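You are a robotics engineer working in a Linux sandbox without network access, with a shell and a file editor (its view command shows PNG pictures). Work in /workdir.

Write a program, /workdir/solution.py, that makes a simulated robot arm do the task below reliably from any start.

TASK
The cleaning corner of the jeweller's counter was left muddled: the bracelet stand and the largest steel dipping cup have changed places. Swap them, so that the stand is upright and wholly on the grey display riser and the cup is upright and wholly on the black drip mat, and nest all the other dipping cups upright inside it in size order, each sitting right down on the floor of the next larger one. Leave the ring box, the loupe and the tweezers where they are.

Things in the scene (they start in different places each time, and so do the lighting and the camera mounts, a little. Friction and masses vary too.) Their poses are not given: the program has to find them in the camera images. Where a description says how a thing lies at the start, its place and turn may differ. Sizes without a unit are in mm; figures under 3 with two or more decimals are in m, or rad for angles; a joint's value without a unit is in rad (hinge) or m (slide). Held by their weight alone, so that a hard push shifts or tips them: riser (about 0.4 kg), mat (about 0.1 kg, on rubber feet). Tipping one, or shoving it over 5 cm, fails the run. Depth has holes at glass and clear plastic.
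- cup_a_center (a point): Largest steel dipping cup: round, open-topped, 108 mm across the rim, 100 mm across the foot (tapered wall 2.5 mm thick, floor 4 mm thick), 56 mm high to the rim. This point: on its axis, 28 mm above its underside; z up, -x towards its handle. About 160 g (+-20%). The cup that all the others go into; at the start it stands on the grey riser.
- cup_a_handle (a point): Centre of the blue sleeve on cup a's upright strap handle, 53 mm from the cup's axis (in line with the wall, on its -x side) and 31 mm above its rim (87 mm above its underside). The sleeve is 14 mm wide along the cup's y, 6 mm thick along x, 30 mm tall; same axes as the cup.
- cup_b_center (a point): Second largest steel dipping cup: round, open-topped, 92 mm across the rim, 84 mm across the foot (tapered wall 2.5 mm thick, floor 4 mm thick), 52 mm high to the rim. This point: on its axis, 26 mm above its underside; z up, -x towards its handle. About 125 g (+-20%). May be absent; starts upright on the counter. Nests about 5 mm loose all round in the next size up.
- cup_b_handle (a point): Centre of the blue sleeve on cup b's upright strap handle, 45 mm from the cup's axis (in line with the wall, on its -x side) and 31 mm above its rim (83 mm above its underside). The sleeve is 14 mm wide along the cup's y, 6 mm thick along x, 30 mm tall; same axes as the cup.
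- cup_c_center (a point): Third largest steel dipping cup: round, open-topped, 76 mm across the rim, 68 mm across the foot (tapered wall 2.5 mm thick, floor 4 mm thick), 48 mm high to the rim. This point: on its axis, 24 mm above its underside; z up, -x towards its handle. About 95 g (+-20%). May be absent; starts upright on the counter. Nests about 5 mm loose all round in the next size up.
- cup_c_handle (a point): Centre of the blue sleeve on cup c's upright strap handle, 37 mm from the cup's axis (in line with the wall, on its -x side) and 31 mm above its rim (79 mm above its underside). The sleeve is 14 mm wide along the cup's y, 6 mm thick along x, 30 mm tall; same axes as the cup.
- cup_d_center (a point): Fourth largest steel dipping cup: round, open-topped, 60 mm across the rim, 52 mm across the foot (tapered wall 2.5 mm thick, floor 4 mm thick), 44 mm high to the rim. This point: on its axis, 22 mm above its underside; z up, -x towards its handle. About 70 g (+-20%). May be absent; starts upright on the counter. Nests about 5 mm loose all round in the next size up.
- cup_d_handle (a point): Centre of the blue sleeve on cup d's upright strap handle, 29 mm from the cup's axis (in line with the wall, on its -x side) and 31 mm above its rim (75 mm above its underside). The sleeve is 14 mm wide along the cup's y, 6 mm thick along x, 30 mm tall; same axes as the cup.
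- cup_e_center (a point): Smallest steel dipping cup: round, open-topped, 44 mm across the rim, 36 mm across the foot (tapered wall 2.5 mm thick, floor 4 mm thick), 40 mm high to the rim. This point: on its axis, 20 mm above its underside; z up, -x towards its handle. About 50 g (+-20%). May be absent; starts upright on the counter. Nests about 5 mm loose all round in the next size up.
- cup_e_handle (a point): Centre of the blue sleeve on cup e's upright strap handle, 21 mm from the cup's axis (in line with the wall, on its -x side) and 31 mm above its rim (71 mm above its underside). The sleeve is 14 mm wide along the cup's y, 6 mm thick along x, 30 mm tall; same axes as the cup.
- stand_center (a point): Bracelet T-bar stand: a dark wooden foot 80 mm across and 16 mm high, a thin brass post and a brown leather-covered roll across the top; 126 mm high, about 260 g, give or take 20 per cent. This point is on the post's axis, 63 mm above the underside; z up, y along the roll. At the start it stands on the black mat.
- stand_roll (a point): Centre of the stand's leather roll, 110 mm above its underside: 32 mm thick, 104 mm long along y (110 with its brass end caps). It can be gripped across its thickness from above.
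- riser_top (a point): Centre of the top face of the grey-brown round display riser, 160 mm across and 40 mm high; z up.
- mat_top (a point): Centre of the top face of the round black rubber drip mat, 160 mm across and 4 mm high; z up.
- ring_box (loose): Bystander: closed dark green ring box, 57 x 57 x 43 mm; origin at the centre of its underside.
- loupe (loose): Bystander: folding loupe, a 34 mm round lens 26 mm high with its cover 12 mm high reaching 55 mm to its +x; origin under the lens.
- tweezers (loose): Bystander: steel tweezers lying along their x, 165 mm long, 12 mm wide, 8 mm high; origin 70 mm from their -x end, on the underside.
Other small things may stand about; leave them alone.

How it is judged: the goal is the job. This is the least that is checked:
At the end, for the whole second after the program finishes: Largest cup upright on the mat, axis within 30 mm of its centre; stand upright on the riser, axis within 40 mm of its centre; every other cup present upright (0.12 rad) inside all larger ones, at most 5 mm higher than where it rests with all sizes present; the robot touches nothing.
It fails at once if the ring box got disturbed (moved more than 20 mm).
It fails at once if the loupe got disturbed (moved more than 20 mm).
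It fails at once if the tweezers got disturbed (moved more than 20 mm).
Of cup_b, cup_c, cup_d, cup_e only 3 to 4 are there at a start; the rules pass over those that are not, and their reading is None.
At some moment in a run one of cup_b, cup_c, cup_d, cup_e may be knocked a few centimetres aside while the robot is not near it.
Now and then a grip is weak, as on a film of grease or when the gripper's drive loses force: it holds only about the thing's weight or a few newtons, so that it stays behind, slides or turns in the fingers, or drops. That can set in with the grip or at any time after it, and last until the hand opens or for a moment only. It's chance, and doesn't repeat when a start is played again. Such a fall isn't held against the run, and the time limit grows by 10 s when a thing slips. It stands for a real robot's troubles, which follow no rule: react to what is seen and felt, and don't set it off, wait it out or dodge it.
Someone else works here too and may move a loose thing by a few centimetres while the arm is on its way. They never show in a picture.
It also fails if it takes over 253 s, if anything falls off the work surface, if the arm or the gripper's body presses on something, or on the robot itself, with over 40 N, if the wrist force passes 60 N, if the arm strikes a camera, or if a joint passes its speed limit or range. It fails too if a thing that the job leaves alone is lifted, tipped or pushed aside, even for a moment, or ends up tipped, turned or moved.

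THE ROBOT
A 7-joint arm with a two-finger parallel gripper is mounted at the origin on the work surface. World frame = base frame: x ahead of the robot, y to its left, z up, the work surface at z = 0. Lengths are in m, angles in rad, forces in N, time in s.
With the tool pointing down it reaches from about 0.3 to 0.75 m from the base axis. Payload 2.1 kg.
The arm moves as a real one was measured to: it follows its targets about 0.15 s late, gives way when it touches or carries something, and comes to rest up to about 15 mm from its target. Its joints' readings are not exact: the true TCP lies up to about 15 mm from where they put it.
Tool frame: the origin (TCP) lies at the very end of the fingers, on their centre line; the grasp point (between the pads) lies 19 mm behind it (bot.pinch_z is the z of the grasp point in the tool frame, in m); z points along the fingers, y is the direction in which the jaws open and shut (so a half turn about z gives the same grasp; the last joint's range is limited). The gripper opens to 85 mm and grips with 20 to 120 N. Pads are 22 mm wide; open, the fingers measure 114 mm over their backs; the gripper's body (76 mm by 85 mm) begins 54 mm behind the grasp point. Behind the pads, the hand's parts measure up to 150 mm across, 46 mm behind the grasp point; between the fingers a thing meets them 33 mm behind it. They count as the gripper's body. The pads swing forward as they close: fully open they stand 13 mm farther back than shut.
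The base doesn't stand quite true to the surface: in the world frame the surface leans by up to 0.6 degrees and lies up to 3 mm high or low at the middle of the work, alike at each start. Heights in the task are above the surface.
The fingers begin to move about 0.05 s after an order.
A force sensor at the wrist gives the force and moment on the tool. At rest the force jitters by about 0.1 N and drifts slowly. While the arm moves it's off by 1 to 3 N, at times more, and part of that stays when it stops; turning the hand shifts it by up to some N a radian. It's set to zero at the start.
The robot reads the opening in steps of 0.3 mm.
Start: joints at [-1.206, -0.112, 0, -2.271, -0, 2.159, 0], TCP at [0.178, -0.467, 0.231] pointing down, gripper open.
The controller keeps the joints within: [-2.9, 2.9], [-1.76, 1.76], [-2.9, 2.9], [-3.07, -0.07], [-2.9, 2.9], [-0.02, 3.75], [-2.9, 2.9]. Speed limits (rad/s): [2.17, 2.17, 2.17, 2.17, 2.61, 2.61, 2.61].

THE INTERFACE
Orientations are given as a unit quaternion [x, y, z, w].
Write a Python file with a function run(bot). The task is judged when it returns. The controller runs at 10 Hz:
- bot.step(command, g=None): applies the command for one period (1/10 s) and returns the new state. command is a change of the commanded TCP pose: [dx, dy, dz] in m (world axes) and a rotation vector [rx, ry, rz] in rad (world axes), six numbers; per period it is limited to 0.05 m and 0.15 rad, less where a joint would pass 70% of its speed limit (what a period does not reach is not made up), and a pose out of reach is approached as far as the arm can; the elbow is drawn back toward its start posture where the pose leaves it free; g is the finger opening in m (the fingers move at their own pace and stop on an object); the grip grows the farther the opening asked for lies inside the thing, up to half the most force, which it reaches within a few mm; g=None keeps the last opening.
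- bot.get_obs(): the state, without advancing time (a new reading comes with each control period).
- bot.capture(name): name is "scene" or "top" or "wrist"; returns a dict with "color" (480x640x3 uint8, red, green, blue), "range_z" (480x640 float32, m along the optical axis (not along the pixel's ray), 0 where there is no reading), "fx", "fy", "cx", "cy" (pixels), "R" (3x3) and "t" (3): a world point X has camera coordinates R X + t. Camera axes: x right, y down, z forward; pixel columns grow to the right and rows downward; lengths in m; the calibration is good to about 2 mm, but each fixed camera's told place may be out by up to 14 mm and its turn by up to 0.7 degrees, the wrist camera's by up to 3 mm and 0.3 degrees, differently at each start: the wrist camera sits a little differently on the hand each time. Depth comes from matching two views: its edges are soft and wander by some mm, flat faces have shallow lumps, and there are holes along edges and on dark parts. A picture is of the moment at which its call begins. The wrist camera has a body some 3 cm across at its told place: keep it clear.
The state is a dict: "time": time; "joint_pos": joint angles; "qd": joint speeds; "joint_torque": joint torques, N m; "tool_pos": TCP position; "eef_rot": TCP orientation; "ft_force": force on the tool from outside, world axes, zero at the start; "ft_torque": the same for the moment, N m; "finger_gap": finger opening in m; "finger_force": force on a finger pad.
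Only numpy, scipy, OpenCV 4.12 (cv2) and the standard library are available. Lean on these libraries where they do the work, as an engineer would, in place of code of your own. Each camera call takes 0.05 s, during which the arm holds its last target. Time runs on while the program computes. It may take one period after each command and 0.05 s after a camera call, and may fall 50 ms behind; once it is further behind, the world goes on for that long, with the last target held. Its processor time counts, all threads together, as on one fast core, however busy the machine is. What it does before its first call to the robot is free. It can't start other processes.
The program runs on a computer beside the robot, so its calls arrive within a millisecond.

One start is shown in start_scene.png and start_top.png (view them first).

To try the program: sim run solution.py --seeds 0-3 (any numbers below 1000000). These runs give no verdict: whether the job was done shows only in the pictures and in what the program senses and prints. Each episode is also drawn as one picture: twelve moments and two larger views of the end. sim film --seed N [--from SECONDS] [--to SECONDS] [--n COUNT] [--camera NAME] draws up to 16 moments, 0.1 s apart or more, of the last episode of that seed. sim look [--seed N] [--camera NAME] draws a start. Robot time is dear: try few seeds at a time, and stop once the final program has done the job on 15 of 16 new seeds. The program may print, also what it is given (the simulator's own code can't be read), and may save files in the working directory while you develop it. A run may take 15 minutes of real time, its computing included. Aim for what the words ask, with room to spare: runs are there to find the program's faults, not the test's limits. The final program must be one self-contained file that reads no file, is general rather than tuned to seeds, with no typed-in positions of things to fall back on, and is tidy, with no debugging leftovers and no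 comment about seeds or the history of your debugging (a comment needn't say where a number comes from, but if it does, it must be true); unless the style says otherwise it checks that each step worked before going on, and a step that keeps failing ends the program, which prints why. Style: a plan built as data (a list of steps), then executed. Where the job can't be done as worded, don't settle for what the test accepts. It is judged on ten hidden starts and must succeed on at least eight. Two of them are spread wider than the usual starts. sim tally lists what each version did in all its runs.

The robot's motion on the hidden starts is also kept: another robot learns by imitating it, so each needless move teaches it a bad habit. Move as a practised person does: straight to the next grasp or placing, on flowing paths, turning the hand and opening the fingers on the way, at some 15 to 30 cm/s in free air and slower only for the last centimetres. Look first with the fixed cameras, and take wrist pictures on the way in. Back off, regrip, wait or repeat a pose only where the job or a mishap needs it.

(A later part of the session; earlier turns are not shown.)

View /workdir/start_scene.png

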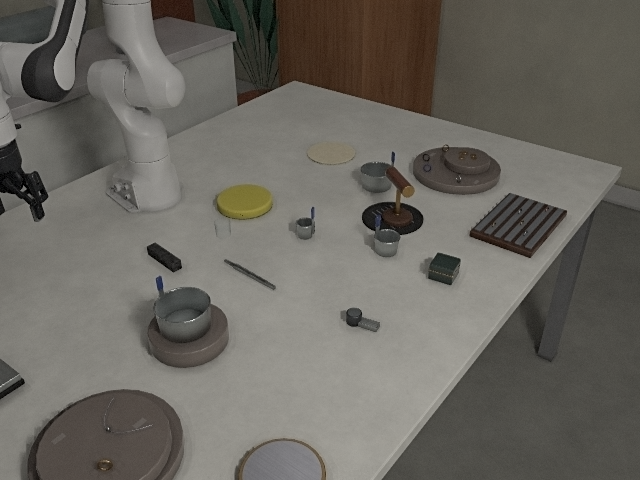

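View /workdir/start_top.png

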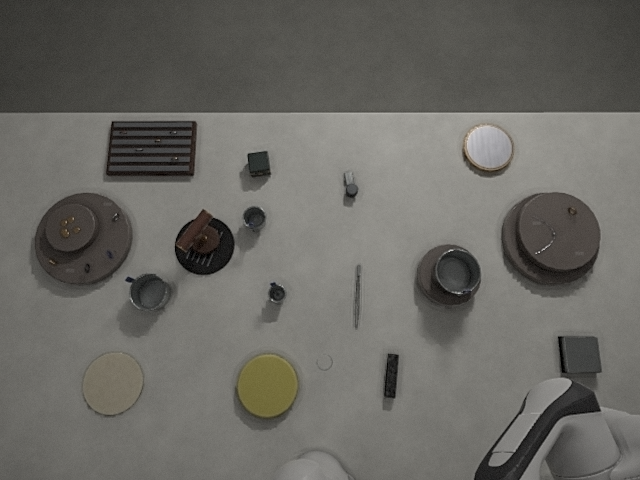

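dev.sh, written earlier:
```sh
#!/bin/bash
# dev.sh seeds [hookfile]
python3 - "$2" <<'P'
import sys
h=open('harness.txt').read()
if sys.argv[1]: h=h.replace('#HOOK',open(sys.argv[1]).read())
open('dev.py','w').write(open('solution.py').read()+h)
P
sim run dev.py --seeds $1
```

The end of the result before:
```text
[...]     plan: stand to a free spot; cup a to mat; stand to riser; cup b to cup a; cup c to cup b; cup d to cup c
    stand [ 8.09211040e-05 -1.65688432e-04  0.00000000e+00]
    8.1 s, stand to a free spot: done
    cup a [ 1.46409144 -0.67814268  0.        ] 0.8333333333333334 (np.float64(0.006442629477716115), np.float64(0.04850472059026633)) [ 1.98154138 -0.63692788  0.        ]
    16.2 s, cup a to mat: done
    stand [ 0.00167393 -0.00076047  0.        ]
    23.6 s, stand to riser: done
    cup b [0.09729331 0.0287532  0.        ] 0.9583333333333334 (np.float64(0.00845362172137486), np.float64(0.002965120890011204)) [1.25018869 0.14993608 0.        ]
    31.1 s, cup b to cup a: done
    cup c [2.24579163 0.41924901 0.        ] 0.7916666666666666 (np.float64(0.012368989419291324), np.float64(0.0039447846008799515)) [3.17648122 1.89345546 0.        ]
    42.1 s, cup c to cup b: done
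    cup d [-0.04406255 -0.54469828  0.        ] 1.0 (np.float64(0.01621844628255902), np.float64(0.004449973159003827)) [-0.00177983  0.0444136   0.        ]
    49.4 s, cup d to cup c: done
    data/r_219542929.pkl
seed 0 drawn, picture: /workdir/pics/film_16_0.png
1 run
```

```bash
cd /workdir; wc -l solution.py; ls -la data/r_*; rm data/r_*; python3 - <<'E'
s=open('harness.txt').read()
i=s.index("        f='data/r_")
s=s[:i]+'''        f='data/r_%d'%(_t.time()*1000%1e9); print(f); _os.mkdir(f)
        _p.dump(b.log,open(f+'/log.pkl','wb'))
        for i,p in enumerate(b.pics):
            p['shot']['range_z']=(p['shot']['range_z']*1e4).clip(0,65535).astype('u2')
            _p.dump(p,open(f+'/%03d.pkl'%i,'wb'))
'''
open('harness.txt','w').write(s)
E
./dev.sh 1-2
```

View /workdir/pics/film_16_0.png

```text
931 solution.py
-rw-r--r-- 1 agent agent 67108864 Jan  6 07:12 data/r_219542929.pkl
seed 1: ran (60.98 s, 0.38 s of it while the program computed)
  peaks (forces smoothed over 0.04 s; joint_speed as a share of its limit): {'wrist_N': 5.17, 'joint_speed': 0.64}; upsets: ['cup_d knocked at 37.2 s']
  printed:
    plan: stand to a free spot; cup a to mat; stand to riser; cup b to cup a; cup c to cup b; cup d to cup c; cup e to cup d
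    stand [ 0.00075099 -0.00024519  0.        ]
    10.8 s, stand to a free spot: done
    cup a [0.93772361 0.77145391 0.        ] 0.9166666666666666 (np.float64(0.006096493172139568), np.float64(0.04099961136606267)) [ 1.64194217 -0.91399979  0.        ]
    19.2 s, cup a to mat: done
    stand [ 0.00059809 -0.00019389  0.        ]
    26.8 s, stand to riser: done
    cup b [ 4.61147964 -0.15668077  0.        ] 0.6666666666666666 (np.float64(0.00834639799223353), np.float64(0.004052314088074767)) [ 4.16962057 -0.91421345  0.        ]
    34.2 s, cup b to cup a: done
    cup c [3.78269039 2.57959082 0.        ] 0.6666666666666666 (np.float64(0.012260271042619921), np.float64(0.00813321125449417)) [3.48355071 2.66967065 0.        ]
    44.4 s, cup c to cup b: done
    cup d [-0.49855671 -0.30079751  0.        ] 0.8333333333333334 (np.float64(0.016241258388345454), np.float64(0.019426868889557025)) [ 0.38900897 -0.57748245  0.        ]
    51.9 s, cup d to cup c: done
    cup e [-0.37140644 -0.2397612   0.        ] 0.9583333333333334 (np.float64(0.02034523405188499), np.float64(0.010196580228146289)) [0.05910875 0.49580122 0.        ]
    59.1 s, cup e to cup d: done
    data/r_219655687
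seed 2: ran (30.15 s, 0.35 s of it while the program computed)
  peaks (forces smoothed over 0.04 s; joint_speed as a share of its limit): {'wrist_N': 5.13, 'joint_speed': 0.63}; upsets: ['cup_b was moved 19 mm at 26.3 s']
  printed:
    plan: stand to a free spot; cup a to mat; stand to riser; cup b to cup a; cup d to cup b; cup e to cup d
    stand [0.00052778 0.00113656 0.        ]
    9.2 s, stand to a free spot: done
    cup a [ 0.84293626 -1.37527329  0.        ] 0.8333333333333334 (np.float64(0.006152309905149983), np.float64(0.03997412371225574)) [1.53074387 1.68480256 0.        ]
    17.1 s, cup a to mat: done
    stand [6.02921400e-05 1.28873805e-04 0.00000000e+00]
    24.2 s, stand to riser: done
    28.9 s, cup b to cup a: the cup b slipped out of the fingers
    stopped: the cup b slipped out of the fingers
    data/r_219630354
seed 1 drawn, picture: /workdir/pics/film_18_1.png
seed 2 drawn, picture: /workdir/pics/film_18_2.png
2 run
```

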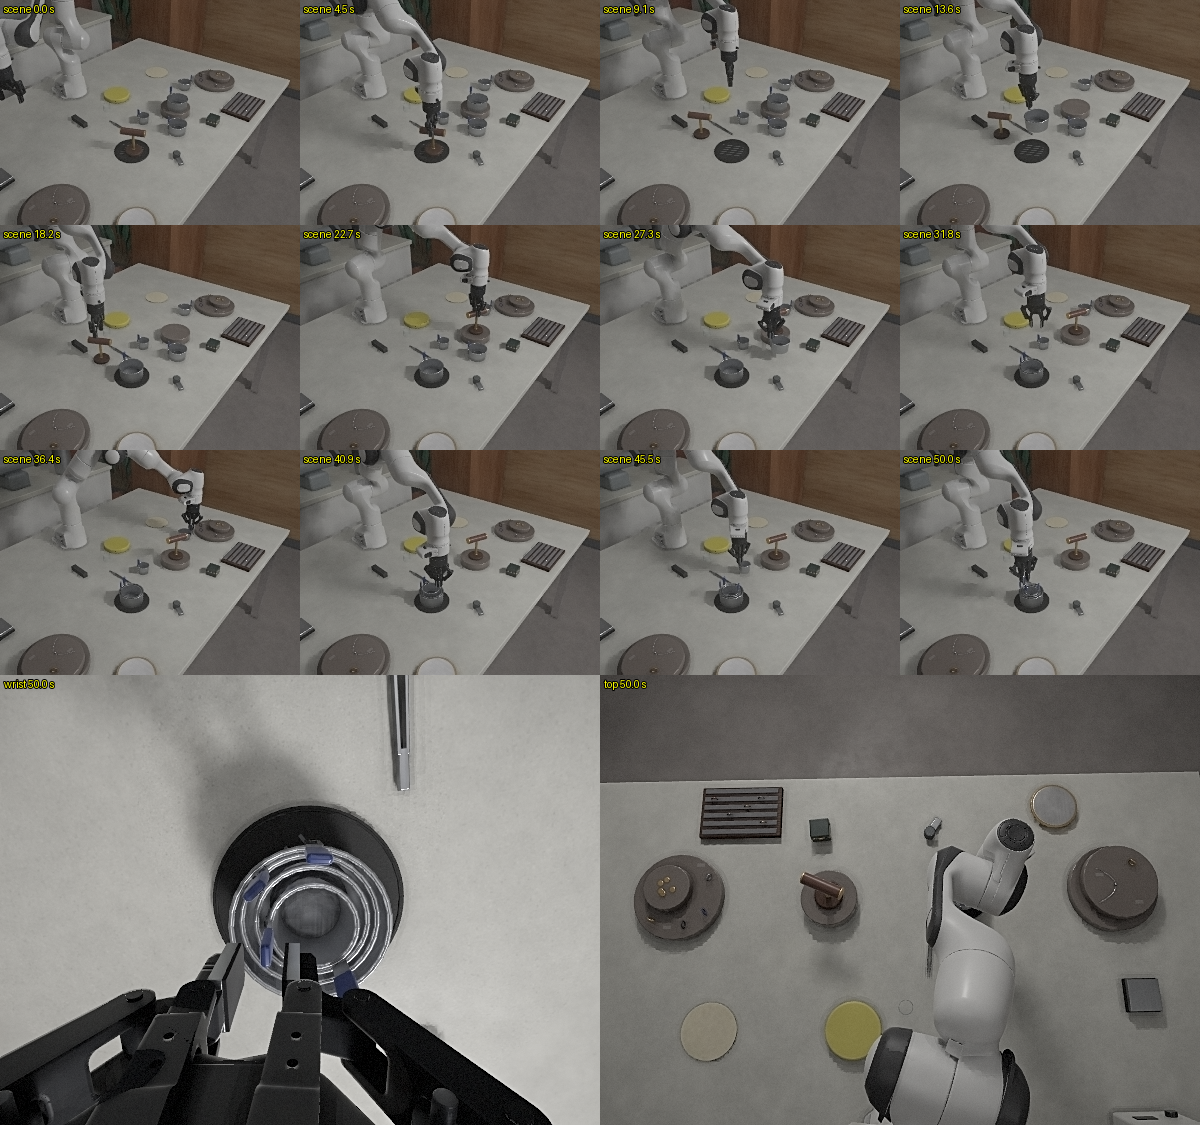

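```bash
cd /workdir; cat > lg.py <<'E'
import pickle,sys,numpy as np,glob,cv2
from scipy.spatial.transform import Rotation as Rot
np.set_printoptions(precision=1,suppress=True,linewidth=220,floatmode='fixed')
def load(d): return pickle.load(open(d+'/log.pkl','rb'))
def pics(d):
    out=[]
    for f in sorted(glob.glob(d+'/[0-9]*.pkl')):
        p=pickle.load(open(f,'rb')); p['shot']['range_z']=(p['shot']['range_z']*1e-4).astype('f4'); out.append(p)
    return out
if __name__=='__main__':
    L=load(sys.argv[1]); a,b=float(sys.argv[2]),float(sys.argv[3])
    for o in L:
        if a<=o['time']<=b:
            p=o['tool_pos']-[0,0,o['drop']]; ax=(Rot.from_rotvec(o['tilt'])*Rot.from_quat(o['eef_rot'])).apply([0,0,1])[:2]*57.3
            h=o['hold']
            print('%.2f'%o['time'],o['ref'][:3]*1000,'%.2f'%o['ref'][5],'e',(p-o['ref'][:3])*1000,'tl',ax,'F',o['ft_force'],'g %.1f %.0f'%(o['finger_gap']*1000,o['finger_force']),'cpu %.0f'%(o['cpu']*1000),*((h[1]*1000,h[2][:2]*57.3) if h else ()))
E
python3 lg.py data/r_219630354 9 31; sim film --seed 2 --from 26.5 --to 30 --n 12
```

```text
9.05 [710.8  26.9 111.6] -0.43 e [  7.9   0.1 -11.2] tl [ 1.5 -0.1] F [ 0.2 -0.6 -0.7] g 55.1 0 cpu 0
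9.15 [710.8  26.9 126.3] -0.43 e [ 11.7   0.2 -11.4] tl [ 2.1 -0.1] F [ 1.5 -1.2 -1.2] g 55.1 0 cpu 0
9.30 [710.8  26.9 137.7] -0.43 e [8.9 0.1 2.2] tl [ 1.7 -0.1] F [ 0.9 -0.3  0.8] g 55.1 0 cpu 8
9.40 [710.8  26.9 156.0] -0.43 e [ 4.9  0.1 -2.7] tl [ 1.2 -0.2] F [0.3 0.4 0.3] g 49.0 0 cpu 0
9.50 [706.6  30.6 173.4] -0.41 e [ 5.0 -2.3 -5.2] tl [ 0.7 -0.2] F [ 0.5 -1.7 -0.9] g 36.3 0 cpu 2
9.60 [698.1  37.9 187.2] -0.37 e [ 7.8 -4.8 -4.0] tl [ 0.2 -0.2] F [ 1.3 -2.8 -0.5] g 36.1 0 cpu 0
9.70 [685.5  48.8 197.7] -0.32 e [12.0 -5.2 -1.3] tl [-0.1 -0.1] F [ 2.6 -2.5  1.2] g 36.1 0 cpu 1
9.80 [668.6  63.4 205.3] -0.24 e [15.1 -3.6  0.0] tl [-0.5  0.1] F [ 1.7 -2.1  0.2] g 36.1 0 cpu 0
9.90 [647.6  81.6 210.6] -0.14 e [15.0 -1.9 -0.2] tl [-1.3  0.3] F [ 1.0 -1.0  0.6] g 36.1 0 cpu 0
10.00 [626.4 100.0 213.9] -0.05 e [ 8.7 -0.1 -0.1] tl [-2.3  0.2] F [-1.3  1.0  2.1] g 36.1 0 cpu 0
10.15 [605.2 118.3 215.9] 0.05 e [-8.1  5.4  4.0] tl [-2.5 -0.3] F [-1.4  1.5 -0.1] g 36.1 0 cpu 4
10.25 [584.1 136.6 217.1] 0.15 e [-4.6 -3.7  3.4] tl [-1.9 -0.2] F [ 0.3 -2.5  1.1] g 36.1 0 cpu 0
10.35 [562.9 154.9 217.7] 0.24 e [-1.0 -8.9  0.4] tl [-1.2  0.1] F [ 0.2 -1.2 -0.4] g 36.1 0 cpu 0
10.50 [544.1 171.2 218.0] 0.33 e [-6.6 -1.0 -1.8] tl [-0.3  0.2] F [-1.3  1.5  0.5] g 36.1 0 cpu 16
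10.60 [529.1 184.8 218.1] 0.41 e [-2.5 -4.4 -1.7] tl [0.2 0.4] F [-0.2  0.4  0.2] g 36.1 0 cpu 1
10.70 [516.9 195.8 213.1] 0.47 e [-0.8 -5.5  2.1] tl [0.4 0.6] F [0.5 2.1 0.6] g 36.1 0 cpu 0
10.85 [507.3 204.5 204.5] 0.52 e [-4.0 -1.8  2.2] tl [0.3 0.5] F [-0.8  0.3  0.4] g 36.1 0 cpu 15
10.95 [500.5 211.5 194.8] 0.55 e [-2.4 -4.5  5.0] tl [0.3 0.5] F [ 0.3 -0.4  0.8] g 36.1 0 cpu 1
11.05 [495.6 216.6 185.1] 0.58 e [-3.2 -5.1  6.7] tl [0.3 0.6] F [-0.4  0.7  1.4] g 36.1 0 cpu 0
11.20 [492.3 220.0 176.2] 0.59 e [-5.9 -1.2  3.1] tl [0.2 0.6] F [-0.4  0.8  0.6] g 36.1 0 cpu 13
11.30 [490.2 222.3 165.8] 0.61 e [-4.7 -0.3  6.1] tl [0.2 0.8] F [-0.7  0.3  1.0] g 36.1 0 cpu 0
11.40 [489.0 223.7 154.8] 0.61 e [-3.9  1.1  7.0] tl [0.0 1.0] F [-0.2 -0.4  1.1] g 36.1 0 cpu 1
11.55 [488.3 224.5 144.9] 0.62 e [-2.5  2.2 -0.3] tl [-0.3  0.9] F [0.1 0.3 0.0] g 36.1 0 cpu 12
11.65 [488.3 225.4 136.0] 0.62 e [-1.1  1.3  0.4] tl [-0.3  0.8] F [-0.0 -0.3 -0.2] g 36.1 0 cpu 1
11.75 [488.3 225.8 127.1] 0.62 e [0.1 0.7 2.1] tl [-0.3  0.6] F [0.5 0.6 0.5] g 36.1 0 cpu 0
11.85 [488.3 226.0 120.0] 0.62 e [0.7 0.3 2.2] tl [-0.2  0.4] F [ 0.5 -0.7  0.6] g 36.1 0 cpu 0
11.95 [488.3 226.2 115.2] 0.62 e [0.8 0.4 1.1] tl [-0.2  0.2] F [0.2 0.1 1.2] g 36.1 0 cpu 1
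12.05 [488.3 226.2 112.2] 0.62 e [ 0.7  0.6 -0.2] tl [-0.1 -0.0] F [ 0.1  0.1 -0.1] g 36.1 0 cpu 0
12.15 [488.3 226.2 110.4] 0.62 e [ 0.8  0.7 -0.6] tl [-0.0 -0.1] F [ 0.1  0.7 -0.2] g 36.1 0 cpu 0
12.25 [488.3 226.3 109.4] 0.62 e [ 0.9  0.5 -0.2] tl [ 0.1 -0.1] F [ 0.3  0.1 -0.1] g 30.0 0 cpu 0
12.35 [488.3 226.3 109.4] 0.62 e [ 1.2  0.3 -0.2] tl [ 0.1 -0.2] F [0.3 0.1 0.1] g 15.2 0 cpu 0
12.45 [488.3 226.3 109.4] 0.62 e [ 1.7  0.3 -0.1] tl [ 0.2 -0.2] F [0.1 0.5 3.5] g 5.1 61 cpu 0
12.55 [488.3 226.3 109.4] 0.62 e [ 1.7  0.4 -0.1] tl [ 0.3 -0.2] F [-0.4 -0.1  1.9] g 5.1 61 cpu 0
12.65 [488.3 226.3 109.4] 0.62 e [ 1.7  0.5 -0.2] tl [ 0.3 -0.2] F [-1.0 -0.0  3.6] g 5.1 61 cpu 3 [-1.8 51.9 69.5] [0.1 0.3]
12.75 [488.3 226.3 116.4] 0.62 e [ 2.1  0.5 -6.9] tl [ 0.3 -0.2] F [-0.1  0.2 -1.8] g 5.1 61 cpu 0 [-1.8 51.9 69.5] [0.1 0.3]
12.85 [488.3 226.3 130.4] 0.62 e [  5.2   1.1 -16.4] tl [ 0.8 -0.1] F [-0.5  2.0 -2.4] g 5.1 61 cpu 1 [-1.8 51.9 69.5] [0.1 0.3]
12.95 [490.5 219.6 148.6] 0.62 e [  9.0   6.0 -20.3] tl [1.7 0.0] F [ 0.3  0.4 -2.3] g 5.1 61 cpu 0 [-1.8 51.9 69.5] [0.1 0.3]
13.05 [495.1 206.4 163.1] 0.62 e [  9.4   9.2 -12.9] tl [ 2.1 -0.4] F [ 0.4  2.6 -0.6] g 5.1 61 cpu 0 [-1.8 51.9 69.5] [0.1 0.3]
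13.15 [501.8 186.5 174.3] 0.62 e [ 5.5  9.8 -2.2] tl [ 1.8 -0.7] F [1.3 1.7 0.6] g 5.1 61 cpu 0 [-1.8 51.9 69.5] [0.1 0.3]
13.25 [510.9 160.0 182.5] 0.62 e [-0.5  7.9  5.3] tl [ 1.3 -0.9] F [-0.3  3.4  0.8] g 5.1 61 cpu 0 [-1.8 51.9 69.5] [0.1 0.3]
13.35 [519.9 133.5 188.2] 0.62 e [-4.8  2.1  7.0] tl [ 0.7 -0.8] F [ 0.0  0.2 -1.9] g 5.1 61 cpu 0 [-1.8 51.9 69.5] [0.1 0.3]
13.50 [529.0 107.0 191.9] 0.62 e [ -6.1 -11.4   4.2] tl [ 0.1 -0.2] F [ 0.7 -2.4 -1.4] g 5.1 61 cpu 13 [-0.6 52.8 69.3] [-0.1  0.3]
13.60 [537.9  80.5 194.1] 0.62 e [-10.8   0.7   2.1] tl [ 0.1 -0.0] F [-1.7 -0.3 -1.7] g 5.1 61 cpu 1 [-0.6 52.8 69.3] [-0.1  0.3]
13.70 [546.8  53.9 195.3] 0.63 e [-11.5  10.0   1.9] tl [ 0.2 -0.1] F [-1.0  0.4 -1.5] g 5.1 61 cpu 1 [-0.6 52.8 69.3] [-0.1  0.3]
13.80 [555.8  27.4 195.9] 0.63 e [-9.3 12.1  2.3] tl [ 0.4 -0.2] F [-0.7  0.1 -0.7] g 5.1 61 cpu 0 [-0.6 52.8 69.3] [-0.1  0.3]
13.90 [564.7   0.9 196.3] 0.63 e [-6.5  9.3  1.9] tl [ 0.4 -0.3] F [0.5 0.8 0.3] g 5.1 61 cpu 0 [-0.6 52.8 69.3] [-0.1  0.3]
14.00 [573.7 -25.6 196.5] 0.63 e [-4.7  5.7  0.8] tl [ 0.3 -0.4] F [-0.9 -1.3 -0.9] g 5.1 61 cpu 0 [-0.6 52.8 69.3] [-0.1  0.3]
14.10 [582.6 -52.2 196.5] 0.63 e [-3.9  4.7 -0.5] tl [ 0.1 -0.5] F [ 1.6 -0.9 -1.4] g 5.1 61 cpu 0 [-0.6 52.8 69.3] [-0.1  0.3]
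14.25 [591.6 -78.7 196.6] 0.63 e [-0.2 -2.7 -2.0] tl [0.2 0.1] F [-0.1 -1.1 -1.0] g 5.1 61 cpu 17 [-0.8 52.7 69.3] [0.1 0.3]
14.35 [ 601.4 -104.9  189.6] 0.64 e [-3.4  8.3  2.6] tl [0.0 0.1] F [-0.5  0.6 -1.3] g 5.1 61 cpu 0 [-0.8 52.7 69.3] [0.1 0.3]
14.45 [ 610.3 -128.7  183.9] 0.64 e [-4.7 12.7  3.8] tl [-0.0 -0.1] F [-0.1  1.0 -0.8] g 5.1 61 cpu 0 [-0.8 52.7 69.3] [0.1 0.3]
14.60 [ 617.7 -148.7  180.1] 0.64 e [-1.6  0.2 -1.4] tl [ 0.0 -0.1] F [-0.6 -0.8 -0.8] g 5.1 61 cpu 16 [-0.7 52.6 69.4] [0.1 0.3]
14.70 [ 623.5 -165.7  176.0] 0.64 e [-1.8  3.1 -1.8] tl [-0.1 -0.2] F [ 0.4  0.4 -0.3] g 5.1 61 cpu 0 [-0.7 52.6 69.4] [0.1 0.3]
14.80 [ 628.1 -179.3  167.5] 0.64 e [-1.1  4.0  2.3] tl [-0.1 -0.2] F [-0.5 -0.1 -0.4] g 5.1 61 cpu 0 [-0.7 52.6 69.4] [0.1 0.3]
14.95 [ 631.6 -189.7  158.2] 0.64 e [-0.5 -0.5  0.2] tl [-0.4 -0.0] F [-1.0 -1.3 -1.3] g 5.1 61 cpu 19 [-0.6 52.6 69.4] [0.1 0.3]
15.05 [ 633.8 -197.6  150.1] 0.64 e [-1.4  2.0  1.4] tl [-0.7 -0.0] F [-0.1  0.0 -1.0] g 5.1 61 cpu 1 [-0.6 52.6 69.4] [0.1 0.3]
15.15 [ 635.3 -203.2  143.2] 0.64 e [-2.5  3.1  1.8] tl [-1.1  0.1] F [ 0.1  0.6 -0.8] g 5.1 61 cpu 0 [-0.6 52.6 69.4] [0.1 0.3]
15.30 [ 636.3 -206.8  136.6] 0.64 e [-3.7  1.8 -0.5] tl [-1.4  0.3] F [-0.5  0.2 -0.8] g 5.1 61 cpu 19 [-0.6 52.6 69.4] [0.1 0.3]
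15.40 [ 637.3 -208.5  123.2] 0.64 e [-3.3  1.8  6.8] tl [-1.2  0.3] F [-0.4  0.0  0.3] g 5.1 61 cpu 1 [-0.6 52.6 69.4] [0.1 0.3]
15.50 [ 637.9 -209.5  111.6] 0.64 e [-1.1  1.4  7.9] tl [-0.9  0.3] F [-0.7  0.7 -0.5] g 5.1 61 cpu 1 [-0.6 52.6 69.4] [0.1 0.3]
15.65 [ 638.2 -210.0  101.7] 0.64 e [ 1.5  0.4 -1.6] tl [-0.4  0.1] F [ 0.5  0.4 -1.9] g 5.1 61 cpu 20 [-0.5 52.5 69.4] [-0.2  0.4]
15.75 [ 638.0 -210.7   93.5] 0.64 e [ 2.9  0.3 -1.8] tl [-0.2 -0.0] F [-0.2  0.9 -1.1] g 5.1 61 cpu 0 [-0.5 52.5 69.4] [-0.2  0.4]
15.85 [ 637.8 -211.0   87.1] 0.64 e [ 3.1  0.1 -0.9] tl [ 0.0 -0.1] F [-0.3  0.6 -1.2] g 5.1 61 cpu 0 [-0.5 52.5 69.4] [-0.2  0.4]
15.95 [ 637.8 -211.2   82.3] 0.64 e [2.6 0.2 0.8] tl [ 0.2 -0.1] F [ 0.5  0.1 -1.0] g 5.1 61 cpu 1 [-0.5 52.5 69.4] [-0.2  0.4]
16.05 [ 637.7 -211.3   78.5] 0.64 e [1.8 0.6 2.2] tl [ 0.4 -0.0] F [-0.2  0.1 -0.9] g 5.1 61 cpu 1 [-0.5 52.5 69.4] [-0.2  0.4]
16.15 [ 637.7 -211.3   75.7] 0.64 e [0.9 1.3 2.6] tl [0.4 0.1] F [-0.5 -0.1 -1.4] g 5.1 61 cpu 0 [-0.5 52.5 69.4] [-0.2  0.4]
16.25 [ 637.7 -211.4   73.2] 0.64 e [0.1 1.9 2.4] tl [0.4 0.1] F [-0.1  0.0 -1.0] g 5.1 61 cpu 0 [-0.5 52.5 69.4] [-0.2  0.4]
16.35 [ 637.7 -211.4   70.7] 0.64 e [0.3 2.4 2.9] tl [0.5 0.1] F [-1.0  0.3  3.5] g 5.1 61 cpu 0 [-0.5 52.5 69.4] [-0.2  0.4]
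16.45 [ 637.7 -211.4   68.2] 0.64 e [0.2 2.3 5.4] tl [0.5 0.1] F [-1.4  1.0  4.5] g 5.1 61 cpu 0 [-0.5 52.5 69.4] [-0.2  0.4]
16.55 [ 637.7 -211.4   73.6] 0.64 e [0.4 2.1 0.0] tl [0.5 0.1] F [ 0.2 -0.1 -0.2] g 10.9 0 cpu 0
16.65 [ 637.7 -211.4   73.6] 0.64 e [0.9 1.8 0.1] tl [0.7 0.1] F [-0.3  0.2  0.2] g 20.1 0 cpu 0
16.75 [ 637.7 -211.4   73.6] 0.64 e [1.0 1.7 0.1] tl [0.7 0.1] F [-0.3  0.2  0.2] g 20.1 0 cpu 0
16.85 [ 637.7 -211.4   80.6] 0.64 e [ 2.1  0.7 -5.7] tl [ 0.8 -0.1] F [-0.4 -0.1 -0.7] g 20.1 0 cpu 0
16.95 [ 637.7 -211.4   94.6] 0.64 e [  6.9  -1.5 -13.0] tl [ 1.4 -0.5] F [ 0.5 -0.1 -1.0] g 20.1 0 cpu 0
17.05 [ 637.7 -211.4  109.3] 0.64 e [ 11.0  -2.8 -13.9] tl [ 2.0 -0.8] F [ 0.5  0.9 -0.7] g 20.1 0 cpu 0
17.20 [ 637.7 -211.4  120.6] 0.64 e [ 9.5 -2.0  0.3] tl [ 1.8 -0.8] F [-0.8 -0.2  0.2] g 25.9 0 cpu 12
17.30 [ 639.2 -206.6  138.9] 0.62 e [ 5.2 -3.8 -3.3] tl [ 1.3 -0.6] F [-0.5 -0.4  0.3] g 40.6 0 cpu 0
17.40 [ 642.1 -196.9  156.3] 0.58 e [ 1.3 -5.7 -4.4] tl [ 0.9 -0.2] F [-0.4 -0.4  0.4] g 55.6 0 cpu 1
17.50 [ 646.5 -182.4  170.2] 0.51 e [-1.5 -6.2 -2.4] tl [0.5 0.2] F [-0.2 -1.6 -0.8] g 65.0 0 cpu 0
17.60 [ 652.4 -163.0  180.7] 0.42 e [-3.2 -4.7 -0.1] tl [0.2 0.4] F [ 1.3 -1.0  2.1] g 65.0 0 cpu 0
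17.70 [ 659.7 -138.9  188.3] 0.31 e [-4.5 -3.3  0.8] tl [-0.1  0.5] F [ 0.4 -1.5 -0.5] g 65.0 0 cpu 0
17.85 [ 667.9 -112.1  193.6] 0.19 e [-4.7  9.1  4.0] tl [-0.7  0.4] F [-0.5  2.9  1.4] g 65.0 0 cpu 3
17.95 [676.0 -85.3 196.9] 0.07 e [-9.0 -0.1  3.2] tl [-0.8  0.4] F [-0.7 -0.2  0.3] g 65.0 0 cpu 1
18.05 [683.6 -60.3 198.9] -0.05 e [-10.1  -7.1   2.6] tl [-0.8  0.3] F [ 0.4 -1.4  1.8] g 65.0 0 cpu 0
18.20 [690.1 -39.2 200.1] -0.14 e [-4.7 -0.1  0.3] tl [-1.0  0.1] F [1.1 0.3 0.3] g 65.0 0 cpu 8
18.30 [695.3 -21.8 200.7] -0.22 e [-3.9 -5.3 -1.8] tl [-1.1 -0.0] F [0.1 0.4 0.6] g 65.0 0 cpu 0
18.40 [699.5  -8.0 201.0] -0.28 e [-2.2 -6.8 -2.2] tl [-1.0 -0.1] F [ 0.3 -0.4 -0.5] g 65.0 0 cpu 0
18.55 [702.8   2.7 201.1] -0.33 e [ 0.8 -1.1 -1.5] tl [-0.9 -0.2] F [ 0.3  2.0 -0.8] g 65.0 0 cpu 11
18.65 [704.3  10.7 194.3] -0.37 e [ 0.4 -3.4  3.4] tl [-1.0 -0.2] F [0.6 0.2 1.4] g 65.0 0 cpu 0
18.75 [705.3  16.2 180.5] -0.40 e [-2.3 -4.4  9.3] tl [-1.6 -0.3] F [0.8 0.8 1.3] g 65.0 0 cpu 1
18.90 [705.9  19.8 167.3] -0.41 e [-4.2 -3.0  1.5] tl [-2.5 -0.5] F [ 0.3  0.3 -0.9] g 65.0 0 cpu 8
19.00 [706.6  22.0 151.5] -0.42 e [-2.8 -3.8  4.0] tl [-2.2 -0.5] F [ 0.6  0.6 -1.1] g 65.0 0 cpu 0
19.10 [706.9  23.3 138.1] -0.43 e [-1.1 -4.0  3.0] tl [-1.6 -0.6] F [ 0.8 -0.5 -0.3] g 65.0 0 cpu 0
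19.25 [707.1  24.1 125.9] -0.43 e [ 0.3 -2.8 -3.3] tl [-0.8 -0.6] F [-0.5 -0.5 -0.7] g 65.0 0 cpu 8
19.35 [708.6  24.2 116.0] -0.43 e [-0.2 -2.0  0.6] tl [-0.3 -0.6] F [-0.3 -0.3  0.1] g 65.0 0 cpu 0
19.45 [709.4  24.2 107.2] -0.43 e [-0.6 -1.1  4.1] tl [ 0.0 -0.5] F [-0.1  0.5 -0.1] g 65.0 0 cpu 0
19.55 [709.8  24.2 101.0] -0.43 e [-1.0 -0.4  4.3] tl [ 0.2 -0.5] F [ 0.2  0.2 -0.2] g 65.0 0 cpu 0
19.65 [710.1  24.3  96.9] -0.43 e [-1.0  0.0  2.5] tl [ 0.2 -0.5] F [ 0.5 -0.2 -0.3] g 65.0 0 cpu 0
19.75 [710.2  24.3  94.4] -0.43 e [-0.7  0.1  0.3] tl [ 0.2 -0.5] F [-0.2  0.2 -0.1] g 65.0 0 cpu 0
19.85 [710.2  24.3  92.9] -0.43 e [-0.6 -0.2 -0.9] tl [ 0.2 -0.4] F [-0.3 -0.3 -0.4] g 65.0 0 cpu 0
19.95 [710.3  24.3  92.1] -0.43 e [-0.5 -0.5 -0.7] tl [ 0.2 -0.3] F [ 0.4  0.1 -0.2] g 59.2 0 cpu 1
20.05 [710.3  24.3  92.1] -0.43 e [-0.5 -0.7 -0.8] tl [ 0.2 -0.2] F [ 0.1 -0.1  0.2] g 44.4 0 cpu 0
20.15 [710.3  24.3  92.1] -0.43 e [-0.1 -0.2 -0.6] tl [ 0.3 -0.1] F [-0.1 -1.7 -0.4] g 30.5 60 cpu 0
20.25 [710.3  24.3  92.1] -0.43 e [ 0.0 -0.1 -0.5] tl [ 0.3 -0.0] F [-0.2 -0.0  0.6] g 30.5 59 cpu 0
20.35 [710.3  24.3  92.1] -0.43 e [ 0.0 -0.2 -0.5] tl [ 0.3 -0.0] F [-0.6 -0.4  0.2] g 30.5 59 cpu 3 [-0.5  0.0 91.7] [ 0.3 -0.1]
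20.45 [710.3  24.3  99.1] -0.43 e [ 0.8  0.1 -6.7] tl [0.4 0.1] F [-0.6 -0.1 -3.6] g 30.5 59 cpu 0 [-0.5  0.0 91.7] [ 0.3 -0.1]
20.55 [710.3  24.3 113.1] -0.43 e [  5.2   1.0 -15.6] tl [1.0 0.2] F [-0.3  0.2 -5.3] g 30.5 59 cpu 1 [-0.5  0.0 91.7] [ 0.3 -0.1]
20.65 [710.3  24.3 134.1] -0.43 e [ 11.3   1.8 -21.4] tl [1.7 0.3] F [ 0.6  1.9 -4.9] g 30.5 59 cpu 2 [-0.5  0.0 91.7] [ 0.3 -0.1]
20.75 [710.3  24.3 156.1] -0.43 e [ 13.1   2.1 -17.2] tl [1.9 0.4] F [ 1.8  1.5 -2.9] g 30.5 59 cpu 0 [-0.5  0.0 91.7] [ 0.3 -0.1]
20.85 [704.7  28.6 176.4] -0.43 e [14.1 -0.4 -7.1] tl [1.5 0.6] F [ 1.1 -1.3 -1.9] g 30.5 59 cpu 1 [-0.5  0.0 91.7] [ 0.3 -0.1]
20.95 [693.7  37.2 192.8] -0.43 e [14.3 -2.6  2.6] tl [0.6 1.0] F [ 1.6 -2.1 -0.5] g 30.5 60 cpu 0 [-0.5  0.0 91.7] [ 0.3 -0.1]
21.05 [677.1  50.1 205.7] -0.43 e [15.4 -3.6  6.3] tl [-0.3  1.4] F [ 1.1 -0.3  0.9] g 30.5 60 cpu 0 [-0.5  0.0 91.7] [ 0.3 -0.1]
21.20 [655.0  67.3 215.4] -0.43 e [5.6 4.7 4.6] tl [-1.7  1.2] F [-1.7  2.0 -2.1] g 30.5 60 cpu 4 [-0.5  0.0 91.7] [ 0.3 -0.1]
21.30 [633.0  84.5 222.3] -0.43 e [ 4.9  1.3 -1.9] tl [-2.7  0.7] F [ 0.0  2.0 -3.8] g 30.5 60 cpu 0 [-0.5  0.0 91.7] [ 0.3 -0.1]
21.40 [610.9 101.7 227.0] -0.43 e [ 3.5 -1.8 -4.7] tl [-3.2  0.1] F [-0.1 -0.4 -4.8] g 30.5 60 cpu 1 [-0.5  0.0 91.7] [ 0.3 -0.1]
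21.55 [588.8 118.9 230.0] -0.43 e [-6.6  2.4  0.3] tl [-2.4 -0.7] F [-0.8  1.5 -3.3] g 30.5 60 cpu 8 [-0.5  0.0 91.7] [ 0.3 -0.1]
21.65 [570.9 133.9 231.7] -0.43 e [-4.5 -3.7  2.1] tl [-1.4 -0.8] F [-1.3  0.0 -1.8] g 30.5 60 cpu 0 [-0.5  0.0 91.7] [ 0.3 -0.1]
21.75 [556.0 146.4 232.6] -0.43 e [-3.9 -6.6  1.5] tl [-0.6 -0.7] F [-0.7 -1.2 -1.6] g 30.5 60 cpu 0 [-0.5  0.0 91.7] [ 0.3 -0.1]
21.90 [544.1 156.5 226.6] -0.43 e [-8.6 -2.5  1.7] tl [ 0.2 -0.7] F [-0.7 -0.3 -1.3] g 30.5 60 cpu 8 [-0.5  0.0 91.7] [ 0.3 -0.1]
22.00 [534.5 164.6 218.1] -0.43 e [-4.9 -5.1  2.8] tl [ 0.5 -0.5] F [ 0.7 -0.7 -2.3] g 30.5 60 cpu 1 [-0.5  0.0 91.7] [ 0.3 -0.1]
22.10 [527.3 170.6 208.5] -0.43 e [-3.0 -5.9  2.7] tl [ 0.7 -0.4] F [ 0.3 -0.4 -2.2] g 30.5 60 cpu 0 [-0.5  0.0 91.7] [ 0.3 -0.1]
22.25 [522.2 174.9 198.9] -0.43 e [-5.2 -3.5  0.3] tl [ 0.8 -0.5] F [-1.0 -0.6 -3.5] g 30.5 60 cpu 8 [-0.5  0.0 91.7] [ 0.3 -0.1]
22.35 [519.2 178.2 190.2] -0.43 e [-4.2 -4.3  4.5] tl [ 1.0 -0.4] F [ 0.1  0.2 -2.2] g 30.5 60 cpu 1 [-0.5  0.0 91.7] [ 0.3 -0.1]
22.45 [517.3 180.3 177.5] -0.43 e [-3.6 -4.1  9.7] tl [ 1.0 -0.2] F [-0.8 -0.3 -1.8] g 30.5 60 cpu 0 [-0.5  0.0 91.7] [ 0.3 -0.1]
22.60 [516.3 181.5 166.8] -0.43 e [-3.2 -2.3  2.7] tl [ 0.7 -0.3] F [-0.0 -1.3 -3.6] g 30.5 60 cpu 12 [-0.5  0.0 91.7] [ 0.3 -0.1]
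22.70 [515.2 182.6 157.8] -0.43 e [-1.1 -1.8  2.0] tl [ 0.6 -0.2] F [ 0.1  0.3 -2.1] g 30.5 60 cpu 0 [-0.5  0.0 91.7] [ 0.3 -0.1]
22.80 [514.6 183.2 150.2] -0.43 e [ 0.4 -0.8  1.0] tl [ 0.4 -0.1] F [-0.6 -0.4 -3.0] g 30.5 60 cpu 1 [-0.5  0.0 91.7] [ 0.3 -0.1]
22.90 [514.3 183.5 144.3] -0.43 e [1.1 0.1 0.2] tl [ 0.3 -0.1] F [-0.3 -0.4 -3.1] g 30.5 60 cpu 1 [-0.5  0.0 91.7] [ 0.3 -0.1]
23.00 [514.2 183.7 139.8] -0.43 e [1.3 0.8 0.2] tl [ 0.3 -0.0] F [-0.7 -0.3 -2.8] g 30.5 60 cpu 1 [-0.5  0.0 91.7] [ 0.3 -0.1]
23.10 [514.1 183.8 136.3] -0.43 e [1.1 1.1 0.7] tl [ 0.3 -0.0] F [-0.1  0.0 -2.8] g 30.5 60 cpu 0 [-0.5  0.0 91.7] [ 0.3 -0.1]
23.20 [514.0 183.8 133.7] -0.43 e [0.6 1.0 1.3] tl [0.3 0.0] F [ 0.2  0.1 -2.5] g 30.5 60 cpu 1 [-0.5  0.0 91.7] [ 0.3 -0.1]
23.30 [514.0 183.8 131.2] -0.43 e [0.0 0.8 1.9] tl [0.3 0.0] F [-0.1  0.2 -2.5] g 30.5 60 cpu 0 [-0.5  0.0 91.7] [ 0.3 -0.1]
23.40 [514.0 183.8 128.7] -0.43 e [0.1 0.8 2.9] tl [0.4 0.1] F [-0.5  0.4  1.5] g 30.5 60 cpu 0 [-0.5  0.0 91.7] [ 0.3 -0.1]
23.50 [514.0 183.8 126.4] -0.43 e [0.2 0.7 5.2] tl [0.4 0.1] F [-1.2  0.1  2.7] g 30.5 60 cpu 0 [-0.5  0.0 91.7] [ 0.3 -0.1]
23.60 [514.0 183.8 131.6] -0.43 e [ 0.3  0.7 -0.0] tl [0.4 0.1] F [-0.2 -0.1  0.5] g 36.3 0 cpu 0
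23.70 [514.0 183.8 131.6] -0.43 e [1.1 0.8 0.3] tl [0.6 0.1] F [0.0 0.0 0.6] g 51.1 0 cpu 0
23.80 [514.0 183.8 131.6] -0.43 e [1.3 0.6 0.3] tl [0.6 0.1] F [-0.0 -0.0  0.5] g 55.1 0 cpu 0
23.90 [514.0 183.8 131.6] -0.43 e [1.3 0.7 0.3] tl [0.6 0.1] F [-0.5 -0.1  0.3] g 55.1 0 cpu 0
24.00 [514.0 183.8 138.6] -0.43 e [ 2.7  1.2 -5.4] tl [0.8 0.1] F [-0.7 -0.6 -1.1] g 55.1 0 cpu 0
24.10 [514.0 183.8 152.6] -0.43 e [  7.5   2.9 -12.3] tl [1.6 0.4] F [ 0.7 -0.1 -1.4] g 55.1 0 cpu 0
24.20 [514.0 183.8 167.3] -0.43 e [ 10.7   3.7 -12.7] tl [2.1 0.4] F [ 0.6 -0.7  0.8] g 55.1 0 cpu 0
24.35 [514.0 183.8 178.6] -0.43 e [8.4 1.9 1.5] tl [2.0 0.1] F [-0.5 -0.1  1.5] g 49.0 0 cpu 10
24.45 [513.2 177.8 187.4] -0.42 e [4.7 3.6 3.2] tl [ 1.5 -0.2] F [-0.6  0.7  0.5] g 36.3 0 cpu 2
24.55 [511.4 165.8 193.5] -0.39 e [3.2 6.2 3.3] tl [ 0.9 -0.6] F [0.4 0.6 1.6] g 36.1 0 cpu 0
24.65 [508.8 147.7 197.5] -0.34 e [3.8 7.7 1.1] tl [ 0.3 -0.9] F [ 1.3  0.6 -0.2] g 36.1 0 cpu 1
24.75 [505.4 123.6 200.0] -0.28 e [ 5.4  7.1 -1.9] tl [-0.2 -1.1] F [-0.0  1.1 -1.6] g 36.1 0 cpu 0
24.85 [501.4  95.9 201.4] -0.20 e [ 5.9  4.5 -3.6] tl [-0.6 -1.0] F [ 1.0  1.7 -0.6] g 36.1 0 cpu 0
24.95 [497.5  68.2 195.8] -0.13 e [2.9 1.1 1.1] tl [-1.1 -0.7] F [ 1.3  2.5 -0.9] g 36.1 0 cpu 0
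25.05 [493.5  40.5 187.9] -0.06 e [-3.7  0.6  5.1] tl [-1.8 -0.3] F [-1.3  0.6 -1.2] g 36.1 0 cpu 0
25.20 [489.6  12.8 182.5] 0.01 e [-10.7  -5.1   3.5] tl [-1.8  0.8] F [ 0.4 -0.4 -1.4] g 36.1 0 cpu 4
25.30 [485.6 -14.9 178.9] 0.09 e [-8.8  7.9  2.8] tl [-1.3  1.0] F [-0.4  2.0 -1.0] g 36.1 0 cpu 0
25.40 [481.6 -42.7 176.8] 0.16 e [-5.5 14.6  1.3] tl [-0.8  1.2] F [ 0.6  2.3 -1.3] g 36.1 0 cpu 0
25.50 [477.7 -70.4 175.6] 0.23 e [-2.8 13.8  1.0] tl [-0.3  1.3] F [-1.8  1.0  0.6] g 36.1 0 cpu 1
25.60 [473.7 -98.1 175.0] 0.30 e [-1.9 10.0  1.7] tl [0.2 1.3] F [-0.2 -0.3  1.2] g 36.1 0 cpu 0
25.70 [ 469.7 -125.8  174.6] 0.38 e [-3.1  7.8  2.0] tl [0.5 1.4] F [-0.9 -0.7  2.1] g 36.1 0 cpu 0
25.80 [ 465.8 -153.5  174.5] 0.45 e [-4.6  9.0  3.0] tl [0.7 1.3] F [-2.0  0.2  0.4] g 36.1 0 cpu 0
25.90 [ 461.8 -181.3  174.4] 0.52 e [-4.1 11.2  4.3] tl [1.0 1.1] F [-0.4 -0.5 -0.2] g 36.1 0 cpu 1
26.05 [ 457.9 -209.0  174.3] 0.59 e [-3.1  1.6  4.5] tl [1.6 0.9] F [-1.7  0.1  0.3] g 36.1 0 cpu 12
26.15 [ 454.8 -236.8  174.3] 0.66 e [ 0.0 10.3  2.8] tl [1.4 0.5] F [-0.8  1.6 -1.2] g 36.1 0 cpu 0
26.25 [ 452.0 -263.0  174.3] 0.71 e [ 3.0 12.3  1.2] tl [1.3 0.0] F [-1.0  0.2  0.2] g 36.1 0 cpu 0
26.40 [ 449.6 -285.2  174.3] 0.76 e [ 3.1 -3.0 -1.6] tl [ 1.3 -0.4] F [-0.5 -1.0 -0.1] g 36.1 0 cpu 11
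26.50 [ 447.2 -303.6  173.6] 0.80 e [ 3.9  0.5 -2.6] tl [ 0.8 -0.5] F [-0.4  0.9  0.4] g 36.1 0 cpu 0
26.60 [ 445.3 -318.4  166.3] 0.83 e [3.4 2.2 2.0] tl [ 0.4 -0.4] F [-0.0  0.6  0.5] g 36.1 0 cpu 1
26.75 [ 443.8 -329.8  156.9] 0.85 e [-0.7 -1.5  1.2] tl [-0.2  0.1] F [-0.8 -1.0  0.1] g 36.1 0 cpu 16
26.85 [ 448.0 -340.5  150.2] 0.87 e [-4.4  3.6  2.0] tl [-0.5  0.3] F [-0.6 -0.3  0.1] g 36.1 0 cpu 1
26.95 [ 451.1 -348.4  142.0] 0.89 e [-4.4  5.9  4.2] tl [-0.7  0.5] F [-0.7 -0.4  0.0] g 36.1 0 cpu 0
27.10 [ 453.3 -353.9  133.8] 0.90 e [-3.1  4.2  0.6] tl [-1.2  0.9] F [ 0.0  0.8 -0.7] g 36.1 0 cpu 14
27.20 [ 454.5 -357.8  126.6] 0.90 e [-2.4  4.0  1.0] tl [-1.4  1.0] F [ 0.5 -0.2 -0.6] g 36.1 0 cpu 0
27.30 [ 455.3 -360.2  113.6] 0.90 e [-1.3  2.6  5.3] tl [-1.1  0.8] F [-0.0  0.4  0.4] g 36.1 0 cpu 0
27.45 [ 455.7 -361.6   99.8] 0.90 e [-0.1 -0.2  0.5] tl [-0.8  0.6] F [-1.4  0.0 -1.3] g 36.1 0 cpu 12
27.55 [ 456.1 -362.2   88.2] 0.91 e [ 0.9 -1.1  1.8] tl [-0.7  0.4] F [-0.7 -0.4 -0.1] g 36.1 0 cpu 0
27.65 [ 456.3 -362.6   79.6] 0.91 e [ 2.0 -1.4  0.9] tl [-0.5  0.3] F [-0.9 -0.6 -0.5] g 36.1 0 cpu 0
27.75 [ 456.4 -362.7   73.6] 0.91 e [ 2.3 -1.4 -0.6] tl [-0.3  0.2] F [-0.3  0.9 -0.4] g 36.1 0 cpu 1
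27.85 [ 456.5 -362.8   69.6] 0.91 e [ 2.2 -1.3 -1.2] tl [-0.1  0.1] F [-0.9 -0.3 -0.4] g 36.1 0 cpu 0
27.95 [ 456.5 -362.9   67.2] 0.91 e [ 2.0 -1.0 -0.7] tl [0.1 0.1] F [-0.3  0.5  0.0] g 36.1 0 cpu 0
28.05 [ 456.5 -362.9   65.9] 0.91 e [ 2.0 -0.9 -0.3] tl [0.3 0.2] F [-0.5 -0.2 -0.4] g 30.0 0 cpu 0
28.15 [ 456.5 -362.9   65.9] 0.91 e [ 2.4 -0.6 -0.8] tl [0.4 0.3] F [-0.2  0.1 -0.1] g 15.2 0 cpu 0
28.25 [ 456.5 -362.9   65.9] 0.91 e [ 3.1 -0.5 -0.6] tl [0.6 0.3] F [ 0.2 -0.4  0.2] g 5.1 60 cpu 1
28.35 [ 456.5 -362.9   65.9] 0.91 e [ 3.4 -0.4 -0.9] tl [0.7 0.4] F [-0.7  0.0  3.9] g 5.1 61 cpu 0
28.45 [ 456.5 -362.9   65.9] 0.91 e [ 3.5 -0.5 -0.8] tl [0.8 0.5] F [-0.6  0.0  2.1] g 5.1 61 cpu 3 [ -2.8 -48.3  64.7] [0.8 0.3]
28.55 [ 456.5 -362.9   72.9] 0.91 e [ 3.8 -0.7 -7.2] tl [0.9 0.5] F [-0.3  0.2 -1.2] g 5.8 10 cpu 0 [ -2.8 -48.3  64.7] [0.8 0.3]
28.65 [ 456.5 -362.9   86.9] 0.91 e [  5.8  -2.3 -15.3] tl [ 1.2 -0.0] F [ 0.0  0.1 -2.7] g 5.8 8 cpu 0 [ -2.8 -48.3  64.7] [0.8 0.3]
28.75 [ 456.5 -362.9  107.9] 0.91 e [  9.4  -5.0 -19.8] tl [ 1.7 -0.7] F [ 0.4  0.6 -2.4] g 5.8 5 cpu 0 [ -2.8 -48.3  64.7] [0.8 0.3]
28.85 [ 456.5 -362.9  129.9] 0.91 e [ 11.2  -5.3 -14.8] tl [ 1.9 -0.9] F [ 0.1  0.4 -0.4] g 0.3 0 cpu 0 [ -2.8 -48.3  64.7] [0.8 0.3]
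picture: /workdir/pics/part_0_2.png
```

View /workdir/pics/part_0_2.png

```bash
cd /workdir; cat > ident.py <<'E'
from lg import *
np.set_printoptions(precision=4)
DH=[(0,.333,0),(0,0,-1),(0,.316,1),(.0825,0,1),(-.0825,.384,-1),(0,0,1),(.088,0,1)]
def frames(q):
    T=np.eye(4); out=[]
    for (a,d,al),t in zip(DH,q):
        A=np.eye(4);A[:3,:3]=Rot.from_euler('XZ',[al*np.pi/2,t]).as_matrix();A[:3,3]=[a,-d*al,d*(al==0)]
        T=T@A; out.append(T)
    return out
def jac(q,p): return np.array([np.r_[np.cross(T[:3,2],p-T[:3,3]),T[:3,2]] for T in frames(q)]).T
X=[];Y=[];W=np.array([1,1,1,.3,.3,.3])
for d in sorted(glob.glob('data/r_*')):
    L=load(d); o=L[0]; T=frames(o['joint_pos'])[-1]; print(T[:3,:3].T@(o['tool_pos']-T[:3,3]))
    p=np.array([.17833,-.46693,.23116]); R=Rot.from_quat([8.23631296e-01,-5.67125605e-01,0,0]); rest=[]
    for i,o in enumerate(L[:-1]):
        p=p+o['cmd'][:3]; R=Rot.from_rotvec(o['cmd'][3:])*R
        e=np.r_[p-o['tool_pos'],(R*Rot.from_quat(o['eef_rot']).inv()).as_rotvec()]
        if i<3: continue
        if abs(o['ft_force'][2])>3 or o['time']-L[i-2]['time']>.21: continue
        J=jac(o['joint_pos'],o['tool_pos']); qd=o['qd']; qa=(o['qd']-L[i-1]['qd'])/.1
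        if min(abs(qd[[1,3,5]]))<.01: continue
        X.append(np.hstack([J*np.tanh(qd/.01),J*qd,J*qa])*W[:,None]); Y.append(e*W)
X=np.vstack(X);Y=np.concatenate(Y); print(len(Y)//6)
for n in (14,21):
    w=np.linalg.lstsq(X[:,:n],Y,rcond=None)[0]; print(w.reshape(-1,7)); print((Y-X[:,:n]@w).reshape(-1,6).std(0)*1000,(Y-X[:,:n]@w).reshape(-1,6).mean(0)*1000)
w=X[:,7:14].sum(1); t=w@Y/(w@w); print(t,(Y-w*t).reshape(-1,6).std(0)*1000)
E
python3 ident.py
```

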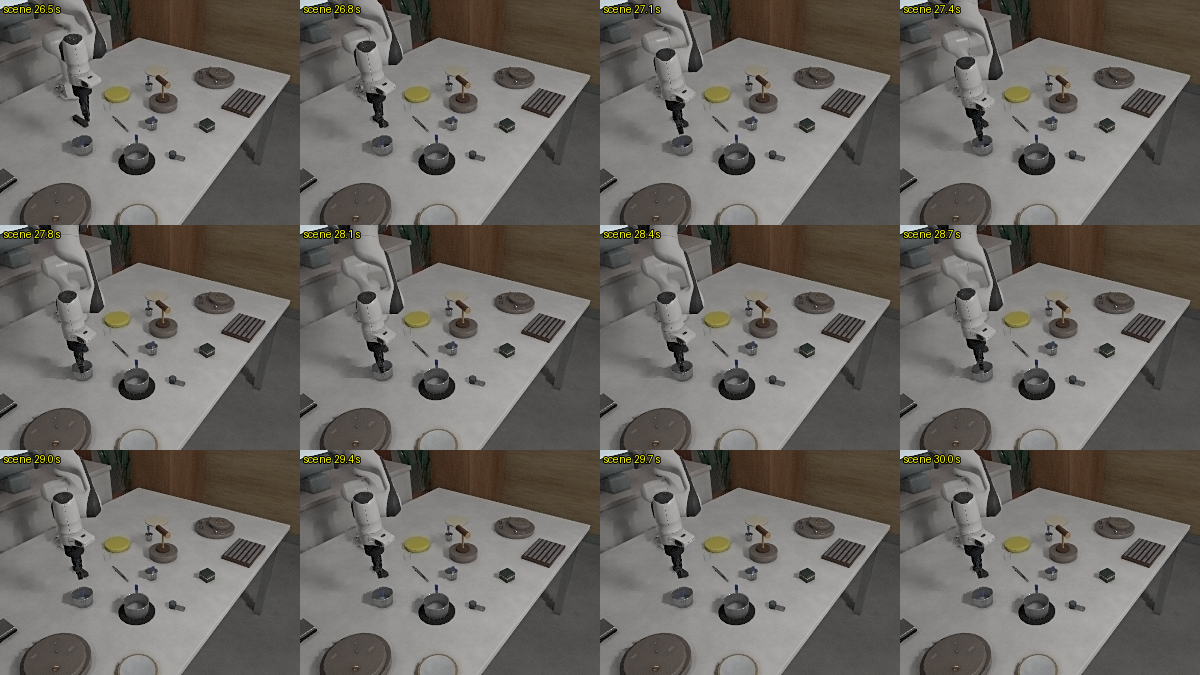

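```text
[ 0.0000 -0.0000  0.2804]
[ 0.0000 -0.0000  0.2804]
233
[[ 0.0040 -0.0001  0.0045 -0.0005  0.0195  0.0218  0.0128]
 [ 0.1156  0.1783  0.1324  0.1826  0.1758  0.1951  0.1857]]
[6.1857 4.0227 6.3941 3.7921 4.4222 3.4369] [-0.8669  0.5636  0.1536  0.2203 -0.9917  1.1033]
[[ 0.0024  0.0004  0.0030 -0.0021  0.0200  0.0226  0.0113]
 [ 0.1151  0.1698  0.1257  0.1761  0.1481  0.1722  0.1758]
 [ 0.0072  0.0108  0.0075  0.0106  0.0082  0.0126  0.0098]]
[5.4094 3.2215 5.0795 3.7568 4.1910 2.9331] [-1.3063  0.4596  0.3305  0.0819 -1.0035  1.1053]
0.15698209271973465 [9.0935 6.3646 6.1824 5.3898 9.1589 7.0569]
```

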